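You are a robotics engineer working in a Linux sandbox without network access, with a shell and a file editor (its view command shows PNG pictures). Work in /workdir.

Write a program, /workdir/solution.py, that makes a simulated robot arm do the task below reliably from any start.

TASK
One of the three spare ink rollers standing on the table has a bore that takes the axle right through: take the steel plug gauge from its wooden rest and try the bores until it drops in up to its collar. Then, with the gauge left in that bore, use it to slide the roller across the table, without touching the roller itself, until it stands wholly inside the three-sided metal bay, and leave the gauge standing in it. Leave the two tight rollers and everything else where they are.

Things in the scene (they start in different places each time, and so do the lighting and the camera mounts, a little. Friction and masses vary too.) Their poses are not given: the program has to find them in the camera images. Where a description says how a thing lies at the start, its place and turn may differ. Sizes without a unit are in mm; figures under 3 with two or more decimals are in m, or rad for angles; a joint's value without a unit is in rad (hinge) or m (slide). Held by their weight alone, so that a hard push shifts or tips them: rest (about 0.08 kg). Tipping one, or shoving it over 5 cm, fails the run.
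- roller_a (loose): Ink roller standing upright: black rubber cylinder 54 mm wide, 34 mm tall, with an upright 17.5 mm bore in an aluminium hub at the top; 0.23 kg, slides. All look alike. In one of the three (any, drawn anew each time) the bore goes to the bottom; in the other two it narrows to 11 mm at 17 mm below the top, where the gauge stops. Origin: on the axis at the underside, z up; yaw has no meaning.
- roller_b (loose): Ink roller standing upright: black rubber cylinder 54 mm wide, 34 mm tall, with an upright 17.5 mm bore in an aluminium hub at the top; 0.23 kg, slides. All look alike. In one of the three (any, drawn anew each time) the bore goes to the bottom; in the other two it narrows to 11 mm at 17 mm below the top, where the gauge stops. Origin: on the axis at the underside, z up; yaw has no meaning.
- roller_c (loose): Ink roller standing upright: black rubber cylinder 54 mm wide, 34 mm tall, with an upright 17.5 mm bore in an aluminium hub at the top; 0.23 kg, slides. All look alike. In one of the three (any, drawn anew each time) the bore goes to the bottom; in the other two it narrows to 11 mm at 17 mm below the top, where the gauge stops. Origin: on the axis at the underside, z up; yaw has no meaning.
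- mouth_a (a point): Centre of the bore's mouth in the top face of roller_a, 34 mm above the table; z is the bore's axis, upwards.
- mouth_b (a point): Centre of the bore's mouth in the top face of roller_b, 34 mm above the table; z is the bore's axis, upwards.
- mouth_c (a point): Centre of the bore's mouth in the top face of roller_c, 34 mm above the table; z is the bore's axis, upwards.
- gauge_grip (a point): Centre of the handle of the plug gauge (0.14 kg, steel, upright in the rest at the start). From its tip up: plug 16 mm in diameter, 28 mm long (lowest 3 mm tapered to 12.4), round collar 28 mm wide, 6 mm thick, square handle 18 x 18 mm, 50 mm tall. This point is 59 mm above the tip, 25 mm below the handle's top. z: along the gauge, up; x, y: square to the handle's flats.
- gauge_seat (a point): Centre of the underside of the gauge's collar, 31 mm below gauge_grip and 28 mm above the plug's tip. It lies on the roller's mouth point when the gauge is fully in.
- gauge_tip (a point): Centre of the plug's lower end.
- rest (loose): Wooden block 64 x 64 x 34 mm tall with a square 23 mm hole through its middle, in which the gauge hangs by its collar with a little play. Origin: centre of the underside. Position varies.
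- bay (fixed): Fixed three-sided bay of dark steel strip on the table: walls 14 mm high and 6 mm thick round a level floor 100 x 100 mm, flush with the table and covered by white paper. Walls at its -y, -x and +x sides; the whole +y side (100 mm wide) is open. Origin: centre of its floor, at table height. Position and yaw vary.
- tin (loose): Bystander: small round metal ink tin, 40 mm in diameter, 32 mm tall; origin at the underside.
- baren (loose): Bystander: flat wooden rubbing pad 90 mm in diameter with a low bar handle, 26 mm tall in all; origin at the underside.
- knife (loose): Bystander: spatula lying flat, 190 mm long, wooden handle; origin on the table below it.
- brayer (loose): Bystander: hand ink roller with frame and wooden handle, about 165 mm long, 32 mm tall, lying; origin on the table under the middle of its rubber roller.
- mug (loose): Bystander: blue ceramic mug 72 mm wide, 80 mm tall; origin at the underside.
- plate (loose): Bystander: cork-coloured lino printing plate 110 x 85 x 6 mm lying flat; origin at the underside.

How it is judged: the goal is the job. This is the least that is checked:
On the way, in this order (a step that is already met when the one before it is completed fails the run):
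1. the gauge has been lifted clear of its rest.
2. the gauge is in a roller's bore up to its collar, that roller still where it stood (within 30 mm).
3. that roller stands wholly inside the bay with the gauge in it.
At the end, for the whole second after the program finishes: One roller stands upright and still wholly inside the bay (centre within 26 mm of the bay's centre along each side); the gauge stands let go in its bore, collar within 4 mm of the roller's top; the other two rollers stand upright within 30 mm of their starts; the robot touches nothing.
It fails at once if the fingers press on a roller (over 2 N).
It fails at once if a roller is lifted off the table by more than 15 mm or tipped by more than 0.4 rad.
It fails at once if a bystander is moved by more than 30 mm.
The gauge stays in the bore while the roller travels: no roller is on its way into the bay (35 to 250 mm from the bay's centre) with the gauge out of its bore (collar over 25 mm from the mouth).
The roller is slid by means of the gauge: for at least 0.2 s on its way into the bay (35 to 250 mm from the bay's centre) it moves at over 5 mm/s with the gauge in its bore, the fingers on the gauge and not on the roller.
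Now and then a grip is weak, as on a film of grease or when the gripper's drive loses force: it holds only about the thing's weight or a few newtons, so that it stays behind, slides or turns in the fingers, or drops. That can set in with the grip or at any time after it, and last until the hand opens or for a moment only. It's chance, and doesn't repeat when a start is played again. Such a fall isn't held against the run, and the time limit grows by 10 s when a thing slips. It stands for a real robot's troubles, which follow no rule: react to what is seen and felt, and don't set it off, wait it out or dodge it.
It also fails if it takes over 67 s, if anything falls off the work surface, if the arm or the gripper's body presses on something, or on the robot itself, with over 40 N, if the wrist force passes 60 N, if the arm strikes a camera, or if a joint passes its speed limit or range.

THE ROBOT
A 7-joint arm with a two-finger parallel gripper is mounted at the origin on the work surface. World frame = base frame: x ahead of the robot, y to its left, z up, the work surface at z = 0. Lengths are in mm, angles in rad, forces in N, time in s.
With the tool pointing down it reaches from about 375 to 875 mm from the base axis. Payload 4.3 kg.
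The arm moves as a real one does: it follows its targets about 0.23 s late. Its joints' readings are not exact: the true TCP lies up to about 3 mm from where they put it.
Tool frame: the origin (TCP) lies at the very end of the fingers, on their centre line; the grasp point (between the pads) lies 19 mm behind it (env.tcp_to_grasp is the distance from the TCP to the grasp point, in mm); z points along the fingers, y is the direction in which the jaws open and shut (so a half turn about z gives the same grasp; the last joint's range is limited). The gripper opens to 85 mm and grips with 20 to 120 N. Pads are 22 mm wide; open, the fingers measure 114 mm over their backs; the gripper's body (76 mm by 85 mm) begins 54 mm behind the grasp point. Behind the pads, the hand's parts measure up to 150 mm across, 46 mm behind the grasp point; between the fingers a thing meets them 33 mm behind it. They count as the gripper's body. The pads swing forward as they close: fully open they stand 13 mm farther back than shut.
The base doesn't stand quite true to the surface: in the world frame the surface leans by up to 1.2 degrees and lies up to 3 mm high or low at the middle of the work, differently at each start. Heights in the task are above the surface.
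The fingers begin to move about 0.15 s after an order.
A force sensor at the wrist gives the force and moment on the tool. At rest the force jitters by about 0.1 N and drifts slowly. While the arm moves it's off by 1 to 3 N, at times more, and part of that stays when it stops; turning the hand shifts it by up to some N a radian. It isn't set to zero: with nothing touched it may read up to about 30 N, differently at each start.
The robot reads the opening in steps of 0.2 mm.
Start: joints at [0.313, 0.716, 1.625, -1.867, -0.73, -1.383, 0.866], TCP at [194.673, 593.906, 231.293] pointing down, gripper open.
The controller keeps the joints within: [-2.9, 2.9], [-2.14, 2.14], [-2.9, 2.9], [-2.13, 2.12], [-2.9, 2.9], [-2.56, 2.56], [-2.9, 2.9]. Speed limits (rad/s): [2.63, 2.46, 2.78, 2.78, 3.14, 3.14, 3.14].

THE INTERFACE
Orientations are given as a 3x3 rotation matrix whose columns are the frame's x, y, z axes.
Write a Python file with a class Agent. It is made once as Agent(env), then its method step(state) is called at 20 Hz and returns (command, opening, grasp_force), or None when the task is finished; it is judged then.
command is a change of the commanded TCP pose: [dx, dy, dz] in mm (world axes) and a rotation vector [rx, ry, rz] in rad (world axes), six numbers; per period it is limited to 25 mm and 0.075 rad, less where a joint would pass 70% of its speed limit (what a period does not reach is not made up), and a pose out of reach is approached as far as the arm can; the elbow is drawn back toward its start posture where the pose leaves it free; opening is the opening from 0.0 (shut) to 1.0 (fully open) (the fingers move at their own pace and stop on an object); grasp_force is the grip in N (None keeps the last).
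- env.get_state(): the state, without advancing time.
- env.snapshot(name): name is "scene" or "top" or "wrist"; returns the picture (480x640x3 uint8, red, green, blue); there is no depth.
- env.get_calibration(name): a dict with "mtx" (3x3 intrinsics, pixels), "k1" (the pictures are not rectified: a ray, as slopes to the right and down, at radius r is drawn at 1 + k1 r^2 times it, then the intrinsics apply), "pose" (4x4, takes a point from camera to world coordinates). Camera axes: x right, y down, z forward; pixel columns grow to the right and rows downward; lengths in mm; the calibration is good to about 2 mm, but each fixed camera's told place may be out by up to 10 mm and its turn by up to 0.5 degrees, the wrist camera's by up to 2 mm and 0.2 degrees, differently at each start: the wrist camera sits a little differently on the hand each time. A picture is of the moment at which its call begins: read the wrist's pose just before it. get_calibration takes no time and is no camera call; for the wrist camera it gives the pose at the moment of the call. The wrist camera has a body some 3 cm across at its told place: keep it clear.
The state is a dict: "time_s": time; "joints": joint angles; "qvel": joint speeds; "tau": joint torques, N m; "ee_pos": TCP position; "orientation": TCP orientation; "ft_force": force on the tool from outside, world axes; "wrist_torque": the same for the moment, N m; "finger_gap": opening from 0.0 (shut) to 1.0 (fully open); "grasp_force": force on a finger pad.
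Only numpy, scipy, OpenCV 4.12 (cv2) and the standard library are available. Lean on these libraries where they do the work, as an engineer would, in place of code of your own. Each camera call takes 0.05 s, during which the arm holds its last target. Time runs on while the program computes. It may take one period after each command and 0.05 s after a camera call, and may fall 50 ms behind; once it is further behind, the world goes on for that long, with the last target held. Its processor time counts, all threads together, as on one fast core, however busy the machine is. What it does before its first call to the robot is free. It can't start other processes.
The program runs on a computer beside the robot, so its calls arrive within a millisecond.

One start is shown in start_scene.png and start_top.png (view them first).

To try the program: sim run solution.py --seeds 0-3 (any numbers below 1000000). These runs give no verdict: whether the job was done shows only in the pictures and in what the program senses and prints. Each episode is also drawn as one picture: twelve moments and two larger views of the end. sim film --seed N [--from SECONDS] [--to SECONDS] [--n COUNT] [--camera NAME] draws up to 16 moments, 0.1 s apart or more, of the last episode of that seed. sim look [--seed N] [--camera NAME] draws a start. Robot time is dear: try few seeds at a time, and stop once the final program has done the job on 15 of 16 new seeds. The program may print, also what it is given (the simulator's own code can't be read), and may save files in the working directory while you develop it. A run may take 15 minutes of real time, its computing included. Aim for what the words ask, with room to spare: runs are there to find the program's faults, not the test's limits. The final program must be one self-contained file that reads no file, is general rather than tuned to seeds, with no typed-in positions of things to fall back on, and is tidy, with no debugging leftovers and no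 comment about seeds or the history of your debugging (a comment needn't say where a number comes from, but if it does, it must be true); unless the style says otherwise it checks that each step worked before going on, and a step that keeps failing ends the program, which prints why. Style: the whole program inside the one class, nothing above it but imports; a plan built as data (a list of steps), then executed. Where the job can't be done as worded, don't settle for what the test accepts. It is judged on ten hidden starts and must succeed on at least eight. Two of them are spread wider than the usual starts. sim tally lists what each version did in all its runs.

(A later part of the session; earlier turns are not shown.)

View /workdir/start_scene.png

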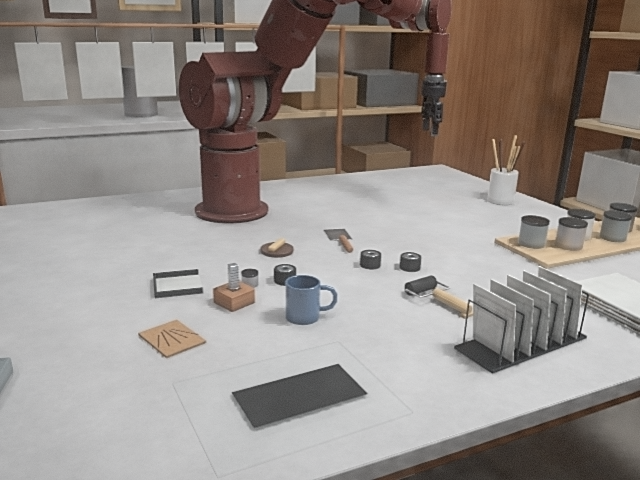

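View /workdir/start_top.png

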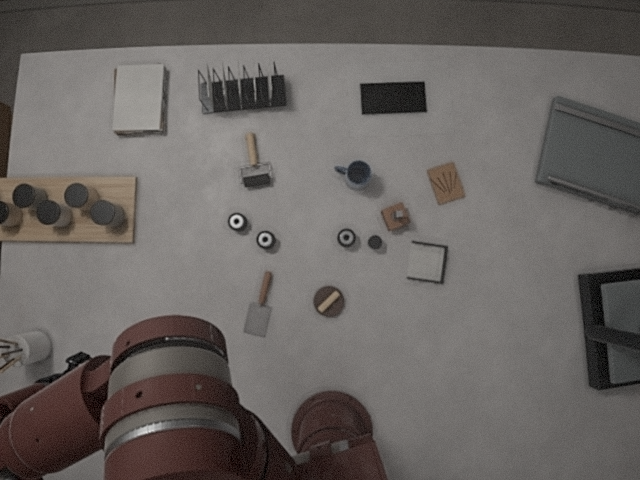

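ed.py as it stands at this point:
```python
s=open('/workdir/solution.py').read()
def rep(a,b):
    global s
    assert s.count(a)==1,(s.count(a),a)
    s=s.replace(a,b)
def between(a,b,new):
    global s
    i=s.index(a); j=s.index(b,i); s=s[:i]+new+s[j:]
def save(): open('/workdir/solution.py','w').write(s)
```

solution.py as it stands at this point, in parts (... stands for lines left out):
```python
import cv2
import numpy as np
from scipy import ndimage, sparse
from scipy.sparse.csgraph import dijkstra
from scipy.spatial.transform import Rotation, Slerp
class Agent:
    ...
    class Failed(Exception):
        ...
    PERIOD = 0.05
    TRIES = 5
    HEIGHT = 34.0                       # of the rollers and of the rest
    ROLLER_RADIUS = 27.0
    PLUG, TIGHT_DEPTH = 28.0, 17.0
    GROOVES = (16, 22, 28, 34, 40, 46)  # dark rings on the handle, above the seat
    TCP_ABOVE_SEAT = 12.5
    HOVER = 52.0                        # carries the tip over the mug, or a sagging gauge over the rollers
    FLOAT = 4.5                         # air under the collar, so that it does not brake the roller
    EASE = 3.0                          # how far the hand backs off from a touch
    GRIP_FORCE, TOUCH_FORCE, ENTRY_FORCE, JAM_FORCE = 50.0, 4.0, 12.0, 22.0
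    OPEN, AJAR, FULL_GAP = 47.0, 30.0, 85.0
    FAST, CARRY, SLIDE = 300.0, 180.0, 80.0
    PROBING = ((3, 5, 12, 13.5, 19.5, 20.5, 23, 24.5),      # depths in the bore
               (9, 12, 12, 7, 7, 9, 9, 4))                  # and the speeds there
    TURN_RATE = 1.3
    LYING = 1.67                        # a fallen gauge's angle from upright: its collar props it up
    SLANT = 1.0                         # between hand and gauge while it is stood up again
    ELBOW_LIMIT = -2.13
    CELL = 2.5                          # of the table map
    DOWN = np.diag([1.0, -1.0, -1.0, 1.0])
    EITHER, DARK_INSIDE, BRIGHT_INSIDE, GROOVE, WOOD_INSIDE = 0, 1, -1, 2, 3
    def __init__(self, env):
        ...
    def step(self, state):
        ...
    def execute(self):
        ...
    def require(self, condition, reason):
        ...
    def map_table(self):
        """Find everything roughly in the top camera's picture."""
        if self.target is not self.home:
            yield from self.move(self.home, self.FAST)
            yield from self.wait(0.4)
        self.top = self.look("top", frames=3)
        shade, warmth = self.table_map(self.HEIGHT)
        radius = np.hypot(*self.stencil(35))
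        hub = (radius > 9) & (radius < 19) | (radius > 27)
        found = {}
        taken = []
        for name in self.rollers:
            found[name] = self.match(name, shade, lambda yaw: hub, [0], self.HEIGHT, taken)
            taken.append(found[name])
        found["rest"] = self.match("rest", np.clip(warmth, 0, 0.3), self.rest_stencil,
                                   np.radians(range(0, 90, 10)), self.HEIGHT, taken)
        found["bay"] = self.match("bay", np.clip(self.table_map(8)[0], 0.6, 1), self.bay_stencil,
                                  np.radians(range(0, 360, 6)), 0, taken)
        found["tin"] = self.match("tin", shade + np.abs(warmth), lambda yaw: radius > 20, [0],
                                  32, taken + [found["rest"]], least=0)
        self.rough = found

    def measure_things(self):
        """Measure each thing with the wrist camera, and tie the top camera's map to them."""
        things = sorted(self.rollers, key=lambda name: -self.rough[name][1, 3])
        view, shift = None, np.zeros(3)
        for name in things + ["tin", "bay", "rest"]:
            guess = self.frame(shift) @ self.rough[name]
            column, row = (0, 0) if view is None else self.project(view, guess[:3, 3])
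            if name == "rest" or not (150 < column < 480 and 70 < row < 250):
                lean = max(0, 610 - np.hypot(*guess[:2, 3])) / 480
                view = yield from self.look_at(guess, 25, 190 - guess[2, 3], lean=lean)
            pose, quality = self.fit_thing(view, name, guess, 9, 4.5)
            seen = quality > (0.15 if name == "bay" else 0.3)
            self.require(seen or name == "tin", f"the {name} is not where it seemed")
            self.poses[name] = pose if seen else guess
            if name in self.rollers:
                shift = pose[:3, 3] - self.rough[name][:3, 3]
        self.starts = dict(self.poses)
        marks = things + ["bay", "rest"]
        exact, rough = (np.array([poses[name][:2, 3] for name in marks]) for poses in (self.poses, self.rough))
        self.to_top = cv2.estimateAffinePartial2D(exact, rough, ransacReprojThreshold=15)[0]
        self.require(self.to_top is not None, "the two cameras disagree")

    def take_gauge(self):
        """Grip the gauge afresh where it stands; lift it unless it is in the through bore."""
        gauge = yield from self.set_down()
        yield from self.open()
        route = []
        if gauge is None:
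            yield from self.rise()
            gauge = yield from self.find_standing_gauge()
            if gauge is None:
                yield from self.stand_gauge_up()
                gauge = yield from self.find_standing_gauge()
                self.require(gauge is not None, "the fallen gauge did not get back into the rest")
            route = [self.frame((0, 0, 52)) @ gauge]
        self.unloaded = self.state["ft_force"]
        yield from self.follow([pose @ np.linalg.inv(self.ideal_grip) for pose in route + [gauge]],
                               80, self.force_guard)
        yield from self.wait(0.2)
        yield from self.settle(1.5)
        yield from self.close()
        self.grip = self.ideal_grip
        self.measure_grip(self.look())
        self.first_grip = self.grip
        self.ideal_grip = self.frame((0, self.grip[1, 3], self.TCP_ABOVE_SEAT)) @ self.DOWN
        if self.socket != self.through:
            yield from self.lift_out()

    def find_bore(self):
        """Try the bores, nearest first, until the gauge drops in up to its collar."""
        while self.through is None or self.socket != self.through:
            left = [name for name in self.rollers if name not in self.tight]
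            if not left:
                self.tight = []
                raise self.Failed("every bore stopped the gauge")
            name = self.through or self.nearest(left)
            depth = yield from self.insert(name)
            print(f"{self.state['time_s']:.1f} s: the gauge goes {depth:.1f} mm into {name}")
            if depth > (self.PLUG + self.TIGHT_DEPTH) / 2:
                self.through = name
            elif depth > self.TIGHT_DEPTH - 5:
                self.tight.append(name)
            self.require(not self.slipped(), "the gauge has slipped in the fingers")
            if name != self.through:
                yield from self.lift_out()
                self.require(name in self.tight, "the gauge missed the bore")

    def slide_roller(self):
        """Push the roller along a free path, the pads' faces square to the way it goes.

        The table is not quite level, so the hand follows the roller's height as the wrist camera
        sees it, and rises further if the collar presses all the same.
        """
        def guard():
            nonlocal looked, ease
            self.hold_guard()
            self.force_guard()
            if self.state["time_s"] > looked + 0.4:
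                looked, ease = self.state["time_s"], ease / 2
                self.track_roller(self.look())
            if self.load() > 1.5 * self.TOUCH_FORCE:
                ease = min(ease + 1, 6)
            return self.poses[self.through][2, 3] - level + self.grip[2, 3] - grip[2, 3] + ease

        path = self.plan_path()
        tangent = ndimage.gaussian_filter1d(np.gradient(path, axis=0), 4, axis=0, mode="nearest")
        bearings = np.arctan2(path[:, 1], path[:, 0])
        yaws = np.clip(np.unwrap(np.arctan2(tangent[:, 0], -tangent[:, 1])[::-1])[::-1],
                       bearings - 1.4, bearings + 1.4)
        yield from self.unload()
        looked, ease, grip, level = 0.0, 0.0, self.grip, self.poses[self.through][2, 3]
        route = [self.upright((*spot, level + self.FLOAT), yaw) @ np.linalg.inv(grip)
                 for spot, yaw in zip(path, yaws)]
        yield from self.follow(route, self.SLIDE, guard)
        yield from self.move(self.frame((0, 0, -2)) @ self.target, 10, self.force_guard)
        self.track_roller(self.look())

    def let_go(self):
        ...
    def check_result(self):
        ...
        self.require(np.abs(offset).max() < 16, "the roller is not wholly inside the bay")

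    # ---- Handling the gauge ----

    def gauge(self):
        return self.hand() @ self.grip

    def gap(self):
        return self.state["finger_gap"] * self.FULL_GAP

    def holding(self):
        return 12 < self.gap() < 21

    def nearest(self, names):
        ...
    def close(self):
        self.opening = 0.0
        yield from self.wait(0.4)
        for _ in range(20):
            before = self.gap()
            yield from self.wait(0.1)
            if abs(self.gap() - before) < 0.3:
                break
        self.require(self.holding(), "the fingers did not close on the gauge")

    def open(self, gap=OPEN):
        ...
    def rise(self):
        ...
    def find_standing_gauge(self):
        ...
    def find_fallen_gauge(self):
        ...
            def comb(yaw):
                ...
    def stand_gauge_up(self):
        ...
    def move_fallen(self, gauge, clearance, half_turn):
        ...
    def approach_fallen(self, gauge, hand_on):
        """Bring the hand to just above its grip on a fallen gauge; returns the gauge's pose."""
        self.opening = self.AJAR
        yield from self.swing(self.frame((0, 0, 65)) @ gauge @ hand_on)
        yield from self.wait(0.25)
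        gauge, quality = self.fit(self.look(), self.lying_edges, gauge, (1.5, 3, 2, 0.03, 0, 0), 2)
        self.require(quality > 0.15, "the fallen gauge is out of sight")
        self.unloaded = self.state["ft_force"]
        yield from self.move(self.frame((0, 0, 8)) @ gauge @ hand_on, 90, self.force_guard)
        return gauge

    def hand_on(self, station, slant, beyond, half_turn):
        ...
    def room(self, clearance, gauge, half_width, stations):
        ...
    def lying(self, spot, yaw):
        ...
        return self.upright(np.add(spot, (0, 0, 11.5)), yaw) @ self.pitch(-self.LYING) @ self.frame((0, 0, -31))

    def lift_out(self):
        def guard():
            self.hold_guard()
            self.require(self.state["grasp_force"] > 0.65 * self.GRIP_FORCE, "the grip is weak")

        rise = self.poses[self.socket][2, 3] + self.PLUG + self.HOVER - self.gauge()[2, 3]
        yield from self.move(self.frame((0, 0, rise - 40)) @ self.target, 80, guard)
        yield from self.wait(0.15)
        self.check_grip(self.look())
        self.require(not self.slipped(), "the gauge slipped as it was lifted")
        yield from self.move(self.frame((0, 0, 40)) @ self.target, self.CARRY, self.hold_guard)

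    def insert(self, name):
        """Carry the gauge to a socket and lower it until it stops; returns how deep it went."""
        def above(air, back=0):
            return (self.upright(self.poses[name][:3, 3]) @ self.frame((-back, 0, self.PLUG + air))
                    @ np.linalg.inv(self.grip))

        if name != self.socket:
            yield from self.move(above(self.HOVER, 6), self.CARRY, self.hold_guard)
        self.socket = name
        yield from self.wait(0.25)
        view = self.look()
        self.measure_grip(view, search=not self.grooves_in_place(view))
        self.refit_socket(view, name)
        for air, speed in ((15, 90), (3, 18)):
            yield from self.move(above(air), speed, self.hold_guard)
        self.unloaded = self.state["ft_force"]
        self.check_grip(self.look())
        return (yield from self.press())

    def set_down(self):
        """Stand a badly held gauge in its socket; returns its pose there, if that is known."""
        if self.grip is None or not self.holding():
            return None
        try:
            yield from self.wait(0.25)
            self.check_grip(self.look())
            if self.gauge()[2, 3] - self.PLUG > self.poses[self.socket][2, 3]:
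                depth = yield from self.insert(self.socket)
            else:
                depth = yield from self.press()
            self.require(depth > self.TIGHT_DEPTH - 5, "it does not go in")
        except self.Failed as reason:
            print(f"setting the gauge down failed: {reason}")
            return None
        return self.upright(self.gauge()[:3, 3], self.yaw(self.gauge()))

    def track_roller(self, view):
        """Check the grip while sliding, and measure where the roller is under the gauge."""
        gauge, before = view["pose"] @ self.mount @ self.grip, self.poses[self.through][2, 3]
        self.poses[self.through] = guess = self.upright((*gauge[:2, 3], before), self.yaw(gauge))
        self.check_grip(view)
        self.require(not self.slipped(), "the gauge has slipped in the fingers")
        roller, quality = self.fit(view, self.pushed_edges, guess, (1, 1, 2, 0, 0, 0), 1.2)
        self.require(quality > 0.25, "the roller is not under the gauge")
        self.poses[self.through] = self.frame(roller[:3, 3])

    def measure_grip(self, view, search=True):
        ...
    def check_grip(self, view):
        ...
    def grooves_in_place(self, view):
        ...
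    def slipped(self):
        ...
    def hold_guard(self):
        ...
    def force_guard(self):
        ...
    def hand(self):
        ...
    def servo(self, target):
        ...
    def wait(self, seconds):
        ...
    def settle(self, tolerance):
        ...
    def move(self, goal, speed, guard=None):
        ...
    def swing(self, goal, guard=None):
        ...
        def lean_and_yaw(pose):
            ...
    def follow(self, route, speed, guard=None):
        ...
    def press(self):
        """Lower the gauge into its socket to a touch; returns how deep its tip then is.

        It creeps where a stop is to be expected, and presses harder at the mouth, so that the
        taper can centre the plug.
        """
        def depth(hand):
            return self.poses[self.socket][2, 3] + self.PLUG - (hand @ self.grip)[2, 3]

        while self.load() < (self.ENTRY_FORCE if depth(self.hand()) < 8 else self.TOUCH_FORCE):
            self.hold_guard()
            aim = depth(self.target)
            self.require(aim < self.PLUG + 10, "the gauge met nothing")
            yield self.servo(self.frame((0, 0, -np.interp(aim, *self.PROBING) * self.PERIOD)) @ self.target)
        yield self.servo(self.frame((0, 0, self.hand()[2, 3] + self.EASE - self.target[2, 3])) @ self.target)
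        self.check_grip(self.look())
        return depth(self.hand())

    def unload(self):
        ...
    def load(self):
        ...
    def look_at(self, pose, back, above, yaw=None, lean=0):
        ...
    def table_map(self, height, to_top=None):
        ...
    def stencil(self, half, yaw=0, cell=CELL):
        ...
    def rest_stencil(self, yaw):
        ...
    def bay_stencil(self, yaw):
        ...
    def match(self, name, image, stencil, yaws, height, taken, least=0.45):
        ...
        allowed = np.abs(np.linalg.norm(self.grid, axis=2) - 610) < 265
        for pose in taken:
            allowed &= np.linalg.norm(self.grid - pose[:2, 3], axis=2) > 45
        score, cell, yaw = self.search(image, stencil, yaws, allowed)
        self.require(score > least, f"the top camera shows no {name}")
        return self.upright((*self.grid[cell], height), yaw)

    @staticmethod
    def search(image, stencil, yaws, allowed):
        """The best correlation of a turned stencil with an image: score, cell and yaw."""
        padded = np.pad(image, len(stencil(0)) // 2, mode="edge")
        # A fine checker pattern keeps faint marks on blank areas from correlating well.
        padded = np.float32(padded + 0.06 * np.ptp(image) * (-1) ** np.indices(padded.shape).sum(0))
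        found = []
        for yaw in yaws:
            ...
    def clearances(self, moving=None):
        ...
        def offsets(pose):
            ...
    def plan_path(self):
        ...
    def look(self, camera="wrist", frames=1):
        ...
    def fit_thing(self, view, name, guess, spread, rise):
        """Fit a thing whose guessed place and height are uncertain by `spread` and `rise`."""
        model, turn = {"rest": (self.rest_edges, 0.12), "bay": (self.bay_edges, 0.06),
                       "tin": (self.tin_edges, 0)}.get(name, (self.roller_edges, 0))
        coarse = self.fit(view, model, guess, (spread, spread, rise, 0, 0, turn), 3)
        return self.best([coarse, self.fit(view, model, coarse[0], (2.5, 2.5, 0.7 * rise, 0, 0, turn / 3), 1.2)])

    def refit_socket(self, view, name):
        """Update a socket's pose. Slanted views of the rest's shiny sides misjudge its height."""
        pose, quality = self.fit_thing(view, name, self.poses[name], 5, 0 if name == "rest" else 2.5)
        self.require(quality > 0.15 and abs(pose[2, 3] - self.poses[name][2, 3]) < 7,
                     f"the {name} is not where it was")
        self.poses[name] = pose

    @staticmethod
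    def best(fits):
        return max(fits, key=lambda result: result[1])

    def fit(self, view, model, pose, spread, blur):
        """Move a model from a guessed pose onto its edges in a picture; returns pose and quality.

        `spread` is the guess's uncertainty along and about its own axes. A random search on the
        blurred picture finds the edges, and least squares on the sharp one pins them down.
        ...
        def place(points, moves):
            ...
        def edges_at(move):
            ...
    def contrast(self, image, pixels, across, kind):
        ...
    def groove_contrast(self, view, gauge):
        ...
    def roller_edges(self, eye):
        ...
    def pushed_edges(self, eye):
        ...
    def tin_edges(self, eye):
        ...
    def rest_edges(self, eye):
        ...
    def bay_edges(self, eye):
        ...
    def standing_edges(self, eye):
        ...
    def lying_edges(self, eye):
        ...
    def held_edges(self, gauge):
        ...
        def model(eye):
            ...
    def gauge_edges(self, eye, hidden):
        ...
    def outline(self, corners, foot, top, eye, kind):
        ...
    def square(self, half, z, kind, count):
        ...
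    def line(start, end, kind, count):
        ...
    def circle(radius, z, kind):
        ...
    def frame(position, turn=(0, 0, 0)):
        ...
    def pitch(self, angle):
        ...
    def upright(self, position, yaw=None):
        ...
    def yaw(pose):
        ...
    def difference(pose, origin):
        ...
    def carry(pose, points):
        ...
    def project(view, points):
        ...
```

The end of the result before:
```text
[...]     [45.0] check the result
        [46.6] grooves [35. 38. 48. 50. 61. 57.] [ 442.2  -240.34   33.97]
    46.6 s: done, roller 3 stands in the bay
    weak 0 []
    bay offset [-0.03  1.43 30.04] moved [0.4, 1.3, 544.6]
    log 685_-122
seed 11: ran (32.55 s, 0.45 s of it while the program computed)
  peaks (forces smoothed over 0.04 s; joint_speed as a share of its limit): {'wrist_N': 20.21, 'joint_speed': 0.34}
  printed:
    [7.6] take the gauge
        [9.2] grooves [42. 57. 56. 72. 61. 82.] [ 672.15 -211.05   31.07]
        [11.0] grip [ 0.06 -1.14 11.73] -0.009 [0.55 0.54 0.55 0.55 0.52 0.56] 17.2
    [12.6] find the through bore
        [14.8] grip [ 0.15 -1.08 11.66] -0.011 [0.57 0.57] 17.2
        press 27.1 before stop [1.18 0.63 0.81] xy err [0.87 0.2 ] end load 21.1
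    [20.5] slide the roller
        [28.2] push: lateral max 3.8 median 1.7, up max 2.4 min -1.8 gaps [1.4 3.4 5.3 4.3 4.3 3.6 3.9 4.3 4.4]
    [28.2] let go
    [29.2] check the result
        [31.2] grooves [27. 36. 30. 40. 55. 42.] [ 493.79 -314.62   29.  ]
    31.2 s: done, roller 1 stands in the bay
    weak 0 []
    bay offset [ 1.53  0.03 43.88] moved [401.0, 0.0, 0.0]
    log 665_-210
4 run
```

```bash
cd /workdir; python3 - <<'E'
from ed import *
rep('''        if self.socket != self.through:
            yield from self.lift_out()

    def find_bore''','''
    def find_bore''')
rep("Grip the gauge afresh where it stands; lift it unless it is in the through bore.","Grip the gauge afresh where it stands, after setting it down or standing it up if need be.")
between("        while self.through is None or","    def slide_roller",'''        while self.socket != self.through:
            left = [name for name in self.rollers if name not in self.tight]
            if not left:
                self.tight = []
                raise self.Failed("every bore stopped the gauge")
            name = self.through or self.nearest(left)
            if name != self.socket:
                yield from self.lift_out()
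            depth = yield from self.insert(name)
            print(f"{self.state['time_s']:.1f} s: the gauge goes {depth:.1f} mm into {name}")
            self.require(depth > self.TIGHT_DEPTH - 5, "the gauge missed the bore")
            if depth > (self.PLUG + self.TIGHT_DEPTH) / 2:
                self.through = name
            else:
                self.through = None
                self.tight.append(name)
            self.require(not self.slipped(), "the gauge has slipped in the fingers")

''')
between("        if name != self.socket:\n            yield from self.move(above(self.HOVER","        yield from self.wait(0.25)",'''        if name != self.socket:
            self.socket = name
            yield from self.move(above(self.HOVER, 6), self.CARRY, self.hold_guard)
        elif self.depth(self.hand()) > 5:
            return (yield from self.press())
        else:
            yield from self.move(above(15), 60, self.hold_guard)
''')
between("            yield from self.wait(0.25)\n            self.check_grip(self.look())\n            if self.gauge()","            self.require(depth > self.TIGHT_DEPTH - 5, \"it does",'''            yield from self.wait(0.4)
            self.check_grip(self.look())
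            depth = yield from self.insert(self.socket)
''')
rep('''        def depth(hand):
            return self.poses[self.socket][2, 3] + self.PLUG - (hand @ self.grip)[2, 3]

''','')
rep("if depth(self.hand()) < 8","if self.depth(self.hand()) < 8")
rep("aim = depth(","aim = self.depth(")
rep("        return depth(self.hand())","        return self.depth(self.hand())")
rep("    def gap(self):",'''    def depth(self, hand):
        """How far the held gauge's tip is below the top of its socket."""
        return self.poses[self.socket][2, 3] + self.PLUG - (hand @ self.grip)[2, 3]

    def gap(self):''')
rep("        rise = self.poses[self.socket][2, 3] + self.PLUG + self.HOVER - self.gauge()[2, 3]\n","        rise = self.depth(self.hand()) + self.HOVER\n")
between("    def refit_socket(","    @staticmethod\n    def best",'''    def refit_socket(self, view, name):
        """Update a socket's pose. Slanted views of the rest's shiny sides misjudge its height."""
        rise, least = (0, 0.15) if name == "rest" else (2.5, 0.35)
        for spread in (5, 12, 18):
            pose, quality = self.fit_thing(view, name, self.poses[name], spread, rise)
            if quality > least and abs(pose[2, 3] - self.poses[name][2, 3]) < 7:
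                self.poses[name] = pose
                return
        raise self.Failed(f"cannot find {name} where it was")

''')
rep('''            self.hold_guard()
            self.force_guard()
            if self.state["time_s"] > looked''','''            self.poses[self.through][:2, 3] = self.gauge()[:2, 3]
            self.hold_guard()
            self.force_guard()
            if self.state["time_s"] > looked''')
rep('''        gauge, before = view["pose"] @ self.mount @ self.grip, self.poses[self.through][2, 3]
        self.poses[self.through] = guess = self.upright((*gauge[:2, 3], before), self.yaw(gauge))
        self.check_grip(view)
        self.require(not self.slipped(), "the gauge has slipped in the fingers")
''','''        self.check_grip(view)
        self.require(not self.slipped(), "the gauge has slipped in the fingers")
        gauge = view["pose"] @ self.mount @ self.grip
        guess = self.upright((*gauge[:2, 3], self.poses[self.through][2, 3]), self.yaw(gauge))
''')
rep("self.starts = dict(self.poses)","self.starts = {name: self.poses[name].copy() for name in self.rollers}")
save()
E
sed -n 1,560p solution.py; python3 -c "
import cv2,numpy as np,glob
f=[sorted(glob.glob(f'pics/film_*_{s}.png'),key=lambda x:int(x.split('_')[1]))[-1] for s in (4,8,9,11)]
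c=[cv2.imread(x)[675:,:600] for x in f]
cv2.imwrite('m.png',np.vstack([np.hstack(c[:2]),np.hstack(c[2:])]))"
```

View /workdir/m.png

```text
import cv2
import numpy as np
from scipy import ndimage, sparse
from scipy.sparse.csgraph import dijkstra
from scipy.spatial.transform import Rotation, Slerp


class Agent:
    """Finds the through-bored roller with the plug gauge and slides it into the bay.

    Lengths are in mm and poses are 4x4 matrices. A roller's and the rest's origin is the
    middle of the top face, the gauge's is the underside of its collar. Every step of the
    plan is a generator that yields one arm command per control period.
    """

    class Failed(Exception):
        """A step did not work."""

    PERIOD = 0.05
    TRIES = 5
    HEIGHT = 34.0                       # of the rollers and of the rest
    ROLLER_RADIUS = 27.0
    PLUG, TIGHT_DEPTH = 28.0, 17.0
    GROOVES = (16, 22, 28, 34, 40, 46)  # dark rings on the handle, above the seat
    TCP_ABOVE_SEAT = 12.5
    HOVER = 52.0                        # carries the tip over the mug, or a sagging gauge over the rollers
    FLOAT = 4.5                         # air under the collar, so that it does not brake the roller
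    EASE = 3.0                          # how far the hand backs off from a touch
    GRIP_FORCE, TOUCH_FORCE, ENTRY_FORCE, JAM_FORCE = 50.0, 4.0, 12.0, 22.0
    OPEN, AJAR, FULL_GAP = 47.0, 30.0, 85.0
    FAST, CARRY, SLIDE = 300.0, 180.0, 80.0
    PROBING = ((3, 5, 12, 13.5, 19.5, 20.5, 23, 24.5),      # depths in the bore
               (9, 12, 12, 7, 7, 9, 9, 4))                  # and the speeds there
    TURN_RATE = 1.3
    LYING = 1.67                        # a fallen gauge's angle from upright: its collar props it up
    SLANT = 1.0                         # between hand and gauge while it is stood up again
    ELBOW_LIMIT = -2.13
    CELL = 2.5                          # of the table map
    DOWN = np.diag([1.0, -1.0, -1.0, 1.0])
    EITHER, DARK_INSIDE, BRIGHT_INSIDE, GROOVE, WOOD_INSIDE = 0, 1, -1, 2, 3

    def __init__(self, env):
        self.env = env
        self.rng = np.random.default_rng(0)
        self.grid = np.stack(np.meshgrid(np.arange(200, 950, self.CELL),
                                         np.arange(-600, 600, self.CELL), indexing="ij"), -1)
        self.state = env.get_state()
        self.home = self.target = self.hand()
        self.mount = np.linalg.inv(env.get_calibration("wrist")["pose"]) @ self.hand()
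        self.sent = []
        self.steady = 40                # periods since the arm may last have lost motion
        self.unloaded = self.state["ft_force"]
        self.opening = self.OPEN
        self.rollers = ["roller 1", "roller 2", "roller 3"]
        self.poses = {}
        self.tight = []
        self.through = None             # the roller whose bore took the gauge
        self.socket = "rest"            # what the gauge last stood in
        self.grip = None                # the gauge in the tool frame while it is held
        self.ideal_grip = self.frame((0, 0, self.TCP_ABOVE_SEAT)) @ self.DOWN
        # Each step: its name, its action, and the step to go back to if it fails.
        self.plan = [
            ("map the table", self.map_table, "map the table"),
            ("measure the things", self.measure_things, "map the table"),
            ("take the gauge", self.take_gauge, "take the gauge"),
            ("find the through bore", self.find_bore, "take the gauge"),
            ("slide the roller", self.slide_roller, "take the gauge"),
            ("let go", self.let_go, "let go"),
            ("check the result", self.check_result, "take the gauge"),
        ]
        self.commands = self.execute()

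    def step(self, state):
        self.state = state
        command = next(self.commands, None)
        return None if command is None else (command, self.opening / self.FULL_GAP, self.GRIP_FORCE)

    def execute(self):
        names = [name for name, _, _ in self.plan]
        failures = dict.fromkeys(names, 0)
        index = 0
        while index < len(self.plan):
            name, action, back_to = self.plan[index]
            try:
                yield from action()
                index += 1
            except self.Failed as reason:
                failures[name] += 1
                if failures[name] == self.TRIES:
                    print(f"giving up: '{name}' failed {self.TRIES} times, last: {reason}")
                    return
                print(f"{self.state['time_s']:.1f} s: '{name}' failed: {reason}")
                index = names.index(back_to)
        print(f"{self.state['time_s']:.1f} s: done, {self.through} stands in the bay")

    def require(self, condition, reason):
        if not condition:
            raise self.Failed(reason)

    # ---- Steps of the plan ----

    def map_table(self):
        """Find everything roughly in the top camera's picture."""
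        if self.target is not self.home:
            yield from self.move(self.home, self.FAST)
            yield from self.wait(0.4)
        self.top = self.look("top", frames=3)
        shade, warmth = self.table_map(self.HEIGHT)
        radius = np.hypot(*self.stencil(35))
        hub = (radius > 9) & (radius < 19) | (radius > 27)
        found = {}
        taken = []
        for name in self.rollers:
            found[name] = self.match(name, shade, lambda yaw: hub, [0], self.HEIGHT, taken)
            taken.append(found[name])
        found["rest"] = self.match("rest", np.clip(warmth, 0, 0.3), self.rest_stencil,
                                   np.radians(range(0, 90, 10)), self.HEIGHT, taken)
        found["bay"] = self.match("bay", np.clip(self.table_map(8)[0], 0.6, 1), self.bay_stencil,
                                  np.radians(range(0, 360, 6)), 0, taken)
        found["tin"] = self.match("tin", shade + np.abs(warmth), lambda yaw: radius > 20, [0],
                                  32, taken + [found["rest"]], least=0)
        self.rough = found

    def measure_things(self):
        """Measure each thing with the wrist camera, and tie the top camera's map to them."""
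        things = sorted(self.rollers, key=lambda name: -self.rough[name][1, 3])
        view, shift = None, np.zeros(3)
        for name in things + ["tin", "bay", "rest"]:
            guess = self.frame(shift) @ self.rough[name]
            column, row = (0, 0) if view is None else self.project(view, guess[:3, 3])
            if name == "rest" or not (150 < column < 480 and 70 < row < 250):
                lean = max(0, 610 - np.hypot(*guess[:2, 3])) / 480
                view = yield from self.look_at(guess, 25, 190 - guess[2, 3], lean=lean)
            pose, quality = self.fit_thing(view, name, guess, 9, 4.5)
            seen = quality > (0.15 if name == "bay" else 0.3)
            self.require(seen or name == "tin", f"the {name} is not where it seemed")
            self.poses[name] = pose if seen else guess
            if name in self.rollers:
                shift = pose[:3, 3] - self.rough[name][:3, 3]
        self.starts = {name: self.poses[name].copy() for name in self.rollers}
        marks = things + ["bay", "rest"]
        exact, rough = (np.array([poses[name][:2, 3] for name in marks]) for poses in (self.poses, self.rough))
        self.to_top = cv2.estimateAffinePartial2D(exact, rough, ransacReprojThreshold=15)[0]
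        self.require(self.to_top is not None, "the two cameras disagree")

    def take_gauge(self):
        """Grip the gauge afresh where it stands, after setting it down or standing it up if need be."""
        gauge = yield from self.set_down()
        yield from self.open()
        route = []
        if gauge is None:
            yield from self.rise()
            gauge = yield from self.find_standing_gauge()
            if gauge is None:
                yield from self.stand_gauge_up()
                gauge = yield from self.find_standing_gauge()
                self.require(gauge is not None, "the fallen gauge did not get back into the rest")
            route = [self.frame((0, 0, 52)) @ gauge]
        self.unloaded = self.state["ft_force"]
        yield from self.follow([pose @ np.linalg.inv(self.ideal_grip) for pose in route + [gauge]],
                               80, self.force_guard)
        yield from self.wait(0.2)
        yield from self.settle(1.5)
        yield from self.close()
        self.grip = self.ideal_grip
        self.measure_grip(self.look())
        self.first_grip = self.grip
        self.ideal_grip = self.frame((0, self.grip[1, 3], self.TCP_ABOVE_SEAT)) @ self.DOWN

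    def find_bore(self):
        """Try the bores, nearest first, until the gauge drops in up to its collar."""
        while self.socket != self.through:
            left = [name for name in self.rollers if name not in self.tight]
            if not left:
                self.tight = []
                raise self.Failed("every bore stopped the gauge")
            name = self.through or self.nearest(left)
            if name != self.socket:
                yield from self.lift_out()
            depth = yield from self.insert(name)
            print(f"{self.state['time_s']:.1f} s: the gauge goes {depth:.1f} mm into {name}")
            self.require(depth > self.TIGHT_DEPTH - 5, "the gauge missed the bore")
            if depth > (self.PLUG + self.TIGHT_DEPTH) / 2:
                self.through = name
            else:
                self.through = None
                self.tight.append(name)
            self.require(not self.slipped(), "the gauge has slipped in the fingers")

    def slide_roller(self):
        """Push the roller along a free path, the pads' faces square to the way it goes.

        The table is not quite level, so the hand follows the roller's height as the wrist camera
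        sees it, and rises further if the collar presses all the same.
        """
        def guard():
            nonlocal looked, ease
            self.poses[self.through][:2, 3] = self.gauge()[:2, 3]
            self.hold_guard()
            self.force_guard()
            if self.state["time_s"] > looked + 0.4:
                looked, ease = self.state["time_s"], ease / 2
                self.track_roller(self.look())
            if self.load() > 1.5 * self.TOUCH_FORCE:
                ease = min(ease + 1, 6)
            return self.poses[self.through][2, 3] - level + self.grip[2, 3] - grip[2, 3] + ease

        path = self.plan_path()
        tangent = ndimage.gaussian_filter1d(np.gradient(path, axis=0), 4, axis=0, mode="nearest")
        bearings = np.arctan2(path[:, 1], path[:, 0])
        yaws = np.clip(np.unwrap(np.arctan2(tangent[:, 0], -tangent[:, 1])[::-1])[::-1],
                       bearings - 1.4, bearings + 1.4)
        yield from self.unload()
        looked, ease, grip, level = 0.0, 0.0, self.grip, self.poses[self.through][2, 3]
        route = [self.upright((*spot, level + self.FLOAT), yaw) @ np.linalg.inv(grip)
                 for spot, yaw in zip(path, yaws)]
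        yield from self.follow(route, self.SLIDE, guard)
        yield from self.move(self.frame((0, 0, -2)) @ self.target, 10, self.force_guard)
        self.track_roller(self.look())

    def let_go(self):
        yield from self.open()
        yield from self.rise()

    def check_result(self):
        """See that the roller stands in the bay with the gauge in it."""
        gauge = yield from self.find_standing_gauge()
        self.require(gauge is not None and self.socket == self.through, "the gauge is not in the roller")
        roller = self.poses[self.through]
        self.require(gauge[2, 3] - roller[2, 3] < 4, "the gauge is not seated")
        offset = self.carry(np.linalg.inv(self.poses["bay"]), roller[:3, 3])[:2]
        self.require(np.abs(offset).max() < 16, "the roller is not wholly inside the bay")

    # ---- Handling the gauge ----

    def gauge(self):
        return self.hand() @ self.grip

    def depth(self, hand):
        """How far the held gauge's tip is below the top of its socket."""
        return self.poses[self.socket][2, 3] + self.PLUG - (hand @ self.grip)[2, 3]

    def gap(self):
        return self.state["finger_gap"] * self.FULL_GAP

    def holding(self):
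        return 12 < self.gap() < 21

    def nearest(self, names):
        return min(names, key=lambda name: np.linalg.norm(self.poses[name][:2, 3] - self.hand()[:2, 3]))

    def close(self):
        self.opening = 0.0
        yield from self.wait(0.4)
        for _ in range(20):
            before = self.gap()
            yield from self.wait(0.1)
            if abs(self.gap() - before) < 0.3:
                break
        self.require(self.holding(), "the fingers did not close on the gauge")

    def open(self, gap=OPEN):
        self.opening, self.grip = gap, None
        for _ in range(20):
            if self.gap() < gap - 4:
                yield self.servo(self.target)
        self.require(self.gap() >= gap - 4, "the fingers did not open")

    def rise(self):
        rise = self.poses[self.socket][2, 3] + 80 - self.target[2, 3]
        if rise > 0:
            yield from self.move(self.frame((0, 0, rise)) @ self.target, self.CARRY)

    def find_standing_gauge(self):
        """The gauge's pose in the nearest socket, turned to the flats that suit the arm, or None."""
        name = self.nearest(["rest", *self.rollers])
        if np.linalg.norm(self.poses[name][:2, 3] - self.hand()[:2, 3]) > 60:
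            return None
        view = yield from self.look_at(self.poses[name], 5, 80)
        self.refit_socket(view, name)
        socket = self.poses[name]
        raised = [0] if name in ("rest", self.through) else [0, self.PLUG - self.TIGHT_DEPTH]
        gauge, _ = self.best(self.fit(view, self.standing_edges, self.upright(socket[:3, 3] + (0, 0, z), yaw),
                                      (2, 2, 0.3, 0, 0, 0.15), 1.5)
                             for z in raised for yaw in np.arange(5) * np.pi / 10)
        bearing = np.arctan2(gauge[1, 3], gauge[0, 3])
        yaw = bearing + (self.yaw(gauge) - bearing + np.pi / 4) % (np.pi / 2) - np.pi / 4
        gauge = self.upright(gauge[:3, 3], yaw)
        view = yield from self.look_at(gauge, -8, 70, yaw)
        gauge, _ = self.best(self.fit(view, self.standing_edges, gauge @ self.frame((0, 0, 0), (0, 0, turn)),
                                      (1.5, 1.5, 0.3, 0, 0, 0.06), 1.2) for turn in (-0.1, 0, 0.1))
        if np.median(self.groove_contrast(view, gauge)) < 4:
            return None
        self.socket = name
        return gauge

    def find_fallen_gauge(self):
        """The pose of a gauge that lies on the table, x upward, found by its handle's grooves."""
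        table = self.poses[self.socket][2, 3] - self.HEIGHT
        centre = self.hand()[:2, 3]
        for spot in (centre, centre + (0, 150), centre - (0, 150), centre + (110, 0), centre - (110, 0)):
            view = yield from self.look_at(self.frame((*spot, table)), 25, 170)
            spots = np.stack(np.meshgrid(*[np.arange(-160, 160, 0.8)] * 2, indexing="ij"), -1) + spot
            pixels = self.project(view, np.dstack([spots, np.full(spots.shape[:2], table + 20)]))
            flat = cv2.remap(view["image"].mean(2), pixels, None, cv2.INTER_LINEAR)
            lines = np.minimum(cv2.morphologyEx(flat, cv2.MORPH_BLACKHAT, np.ones((5, 5))), 25)

            def comb(yaw):
                along, across = self.stencil(20, yaw, 0.8)
                return (np.abs(along % 6 - 3) < 0.9) & (np.abs(along) < 17) & (np.abs(across) < 8)

            _, cell, yaw = self.search(lines, comb, np.radians(range(0, 180, 8)), True)
            lying = [self.lying((*spots[cell], table), yaw + half) @ self.frame((0, 0, slide))
                     for half in (0, np.pi) for slide in (-6, 0, 6)]
            gauge, _ = self.best(self.fit(view, self.lying_edges, pose, (2, 1.5, 1.5, 0.04, 0, 0), 1.2)
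                                 for pose in lying)
            if self.groove_contrast(view, gauge).min() > 10:
                for name in self.rollers:
                    if np.linalg.norm(self.poses[name][:2, 3] - gauge[:2, 3]) < 110:
                        pose, quality = self.fit_thing(view, name, self.poses[name], 6, 0)
                        self.poses[name] = pose if quality > 0.5 else self.poses[name]
                return gauge
        raise self.Failed("the gauge is nowhere to be seen")

    def stand_gauge_up(self):
        """Grip a fallen gauge with the hand aslant, turn it upright and put it into the rest.

        The arm can do that best with the plug pointing clockwise round the base; a gauge that
        lies otherwise, or with something behind its handle, is moved first.
        """
        gauge = yield from self.find_fallen_gauge()
        clearance = self.clearances()[0]
        radial = gauge[:2, 3] / np.linalg.norm(gauge[:2, 3])
        handy = gauge[:2, 2] @ (-radial[1], radial[0]) > 0.7
        half_turn = np.pi * (gauge[:2, 2] @ radial > 0.3)
        if handy and self.room(clearance, gauge, 33, range(15, 80, 10)) > 4:
            gauge = yield from self.approach_fallen(gauge, self.hand_on(30, self.SLANT, 1, half_turn))
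        else:
            gauge = yield from self.move_fallen(gauge, clearance, half_turn)
        aslant = self.hand_on(30, self.SLANT, 1, half_turn)
        yield from self.move(gauge @ aslant, 15, self.force_guard)
        yield from self.settle(1.5)
        yield from self.close()
        rest = self.poses["rest"][:3, 3]
        seated = self.upright(rest, np.arctan2(rest[1], rest[0]) - np.pi / 2) @ aslant
        yield from self.move(self.frame((0, 0, 115)) @ self.target, self.CARRY, self.hold_guard)
        yield from self.swing(self.frame((0, 0, 85)) @ seated, self.hold_guard)
        yield from self.move(self.frame((0, 0, 34)) @ seated, 100, self.hold_guard)
        yield from self.settle(2)
        self.unloaded = self.state["ft_force"]
        yield from self.move(self.frame((0, 0, 25)) @ seated, 12, self.force_guard)
        yield from self.move(self.frame((0, 0, 9)) @ seated, 40, self.force_guard)
        yield from self.open()
        self.socket = "rest"
        yield from self.move(self.frame((0, 0, 60)) @ self.target, self.CARRY)

    def move_fallen(self, gauge, clearance, half_turn):
        """Lay the gauge on a free patch, ending with the open hand aslant over it; returns its pose."""
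        rooms = {station: min(self.room(clearance, gauge, 29, (station - 11, station, station + 11)), 15)
                 for station in (28, 19, 42, -14)}
        station = max(rooms, key=rooms.get)
        self.require(rooms[station] > 3, "the fallen gauge lies too close to something to be gripped")
        plumb = self.hand_on(station, self.LYING, 5, half_turn)
        gauge = yield from self.approach_fallen(gauge, plumb)
        yield from self.move(gauge @ plumb, 15, self.force_guard)
        yield from self.wait(0.2)
        yield from self.close()
        reach, detour = np.linalg.norm(self.grid, axis=2), np.linalg.norm(self.grid - gauge[:2, 3], axis=2)
        merit = 10 * np.minimum(clearance, 75) - detour - 3 * np.maximum(np.abs(reach - 640) - 90, 0)
        spot = self.grid[np.unravel_index(merit.argmax(), merit.shape)]
        table = self.carry(gauge, np.array((0, 0, 31)))[2] - 11.5
        laid = self.lying((*spot, table), np.arctan2(spot[1], spot[0]) - np.pi / 2) @ self.frame((0, 0, -10))
        yield from self.move(self.frame((0, 0, 50)) @ self.target, self.CARRY, self.hold_guard)
        yield from self.swing(self.frame((0, 0, 50)) @ laid @ plumb, self.hold_guard)
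        yield from self.move(self.frame((0, 0, 8)) @ laid @ plumb, 80, self.hold_guard)
        self.unloaded = self.state["ft_force"]
        while self.load() < self.TOUCH_FORCE and self.target[2, 3] > (laid @ plumb)[2, 3] - 6:
            yield self.servo(self.frame((0, 0, -5 * self.PERIOD)) @ self.target)
        gauge = self.hand() @ np.linalg.inv(plumb)
        yield self.servo(self.frame((0, 0, 6)) @ self.hand())
        yield from self.open(self.AJAR + 5)
        yield from self.move(self.frame((0, 0, 6)) @ gauge @ self.hand_on(30, self.SLANT, 1, half_turn),
                             60, self.force_guard)
        return gauge

    def approach_fallen(self, gauge, hand_on):
        """Bring the hand to just above its grip on a fallen gauge; returns the gauge's pose."""
        self.opening = self.AJAR
        yield from self.swing(self.frame((0, 0, 65)) @ gauge @ hand_on)
        yield from self.wait(0.25)
        gauge, quality = self.fit(self.look(), self.lying_edges, gauge, (1.5, 3, 2, 0.03, 0, 0), 2)
        self.require(quality > 0.15, "the fallen gauge is out of sight")
        self.unloaded = self.state["ft_force"]
        yield from self.move(self.frame((0, 0, 8)) @ gauge @ hand_on, 90, self.force_guard)
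        return gauge

    def hand_on(self, station, slant, beyond, half_turn):
        """The tool in the gauge's frame, tipped by `slant` about a point `station` along its axis."""
        return (self.frame((0, 0, station)) @ self.pitch(slant) @ self.frame((0, 0, -beyond)) @ self.DOWN
                @ self.frame((0, 0, 0), (0, 0, half_turn)) @ self.frame((0, -self.ideal_grip[1, 3], 0)))

    def room(self, clearance, gauge, half_width, stations):
        """The least clearance over a strip of the table along a fallen gauge."""
        strip = np.array([(0, y, z) for y in np.linspace(-half_width, half_width, 7) for z in stations])
        cells = (self.carry(gauge, strip)[:, :2] - self.grid[0, 0]).T / self.CELL
        return ndimage.map_coordinates(clearance, cells, order=1).min()

    def lying(self, spot, yaw):
        """The pose of a gauge whose handle lies on a spot of the table, its plug towards `yaw`."""
        return self.upright(np.add(spot, (0, 0, 11.5)), yaw) @ self.pitch(-self.LYING) @ self.frame((0, 0, -31))

    def lift_out(self):
        def guard():
            self.hold_guard()
            self.require(self.state["grasp_force"] > 0.65 * self.GRIP_FORCE, "the grip is weak")

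        rise = self.depth(self.hand()) + self.HOVER
        yield from self.move(self.frame((0, 0, rise - 40)) @ self.target, 80, guard)
        yield from self.wait(0.15)
        self.check_grip(self.look())
        self.require(not self.slipped(), "the gauge slipped as it was lifted")
        yield from self.move(self.frame((0, 0, 40)) @ self.target, self.CARRY, self.hold_guard)

    def insert(self, name):
        """Carry the gauge to a socket and lower it until it stops; returns how deep it went."""
        def above(air, back=0):
            return (self.upright(self.poses[name][:3, 3]) @ self.frame((-back, 0, self.PLUG + air))
                    @ np.linalg.inv(self.grip))

        if name != self.socket:
            self.socket = name
            yield from self.move(above(self.HOVER, 6), self.CARRY, self.hold_guard)
        elif self.depth(self.hand()) > 5:
            return (yield from self.press())
        else:
            yield from self.move(above(15), 60, self.hold_guard)
        yield from self.wait(0.25)
        view = self.look()
        self.measure_grip(view, search=not self.grooves_in_place(view))
        self.refit_socket(view, name)
        for air, speed in ((15, 90), (3, 18)):
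            yield from self.move(above(air), speed, self.hold_guard)
        self.unloaded = self.state["ft_force"]
        self.check_grip(self.look())
        return (yield from self.press())

    def set_down(self):
        """Stand a badly held gauge in its socket; returns its pose there, if that is known."""
        if self.grip is None or not self.holding():
            return None
        try:
            yield from self.wait(0.4)
            self.check_grip(self.look())
            depth = yield from self.insert(self.socket)
            self.require(depth > self.TIGHT_DEPTH - 5, "it does not go in")
        except self.Failed as reason:
            print(f"setting the gauge down failed: {reason}")
            return None
        return self.upright(self.gauge()[:3, 3], self.yaw(self.gauge()))

    def track_roller(self, view):
        """Check the grip while sliding, and measure where the roller is under the gauge."""
        self.check_grip(view)
        self.require(not self.slipped(), "the gauge has slipped in the fingers")
        gauge = view["pose"] @ self.mount @ self.grip
        guess = self.upright((*gauge[:2, 3], self.poses[self.through][2, 3]), self.yaw(gauge))
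        roller, quality = self.fit(view, self.pushed_edges, guess, (1, 1, 2, 0, 0, 0), 1.2)
        self.require(quality > 0.25, "the roller is not under the gauge")
        self.poses[self.through] = self.frame(roller[:3, 3])

    def measure_grip(self, view, search=True):
        """Measure how the gauge sits in the fingers; `search` allows for a long slide."""
        self.hold_guard()
        hand = view["pose"] @ self.mount
        starts = [hand @ self.grip]
        if search:
            starts += [hand @ self.frame((0, 0, slide)) @ self.ideal_grip for slide in np.arange(-5, 40, 3)]
        lowest = self.poses[self.socket][2, 3] - 6
        pose, _ = self.best(self.fit(view, self.held_edges(start), start, (1.5, 1.2, 1.5, 0, 0.03, 0), 1.2)
                            for i, start in enumerate(starts) if i == 0 or start[2, 3] > lowest)
        pose, quality = self.fit(view, self.held_edges(pose), pose, (0.7, 0.5, 1, 0, 0.015, 0), 0.7)
        self.require(quality > 0.3, "the gauge is not in its place between the fingers")
        self.grip = np.linalg.inv(hand) @ pose

    def check_grip(self, view):
        self.hold_guard()
        if not self.grooves_in_place(view):
            self.measure_grip(view)

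    def grooves_in_place(self, view):
        contrast = self.groove_contrast(view, view["pose"] @ self.mount @ self.grip)
        return contrast.min() > max(5, 0.12 * np.median(contrast))

    def slipped(self):
        """Whether the gauge's ends have moved in the wrist camera's sight since it was gripped."""
        ends = np.array([(0, 0, -self.PLUG), (0, 0, 56)])
        then, now = (self.carry(self.mount @ grip, ends) for grip in (self.first_grip, self.grip))
        return np.abs(then[:, :2] / then[:, 2:] - now[:, :2] / now[:, 2:]).max() > 0.02

    def hold_guard(self):
        self.require(self.holding(), "the fingers have lost the gauge")

    def force_guard(self):
        self.require(np.linalg.norm(self.state["ft_force"] - self.unloaded) < self.JAM_FORCE,
                     "the hand has run into something")

    # ---- Moving the arm ----

    def hand(self):
        pose = self.frame(self.state["ee_pos"])
        pose[:3, :3] = self.state["orientation"]
        return pose

    def servo(self, target):
        """One period's command: the target's change plus a share of what the arm has lost.

        The controller drops motion when the elbow runs into its limit. Elsewhere the error is
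        mostly passing joint friction, so it is averaged over a longer and longer time.
        """
        now = self.state["time_s"]
        self.sent = [(time, command) for time, command in self.sent if now - time < 0.8]
        under_way = sum((command * np.interp(now - time, (0.15, 0.2, 0.25, 0.35, 0.5, 0.8),
                                             (1, 0.44, 0.28, 0.135, 0.05, 0))
                         for time, command in self.sent), np.zeros(6))
        lost = self.difference(self.target, self.hand()) - under_way
        at_limit = self.state["joints"][3] < self.ELBOW_LIMIT + 0.025 and np.linalg.norm(under_way[:2]) > 8
        self.steady = 6 if at_limit or np.linalg.norm(lost[:3]) > 10 else min(self.steady + 1, 40)
        command = self.difference(target, self.target) + lost / self.steady
        self.target = target
        self.sent.append((now, command))
        return command

    def wait(self, seconds):
        for _ in range(round(seconds / self.PERIOD)):
            yield self.servo(self.target)

    def settle(self, tolerance):
        for _ in range(30):
            error = np.linalg.norm(self.difference(self.target, self.hand())[:3])
            if error < tolerance:
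                return
            yield self.servo(self.target)
        self.require(error < 4, "the arm does not reach its place")

    def move(self, goal, speed, guard=None):
        yield from self.follow([goal], speed, guard)

    def swing(self, goal, guard=None):
        """A move with a large turn, made the way round that the last joint has room for."""
        def lean_and_yaw(pose):
            axis = np.cross((0, 0, -1), pose[:3, 2])
            lean = axis / max(np.linalg.norm(axis), 1e-9) * np.arccos(np.clip(-pose[2, 2], -1, 1))
            bearing = np.arctan2(pose[1, 3], pose[0, 3])
            yaw = self.yaw(self.frame((0, 0, 0), -lean) @ pose)
            return np.r_[pose[:3, 3], lean, bearing + (yaw - bearing + 2.3) % (2 * np.pi) - 2.3]

        stages = np.linspace(lean_and_yaw(self.target), lean_and_yaw(goal), 12)
        yield from self.follow([self.frame(stage[:3], stage[3:6]) @ self.upright((0, 0, 0), stage[6]) @ self.DOWN
                                for stage in stages[1:]], self.FAST, guard)
```

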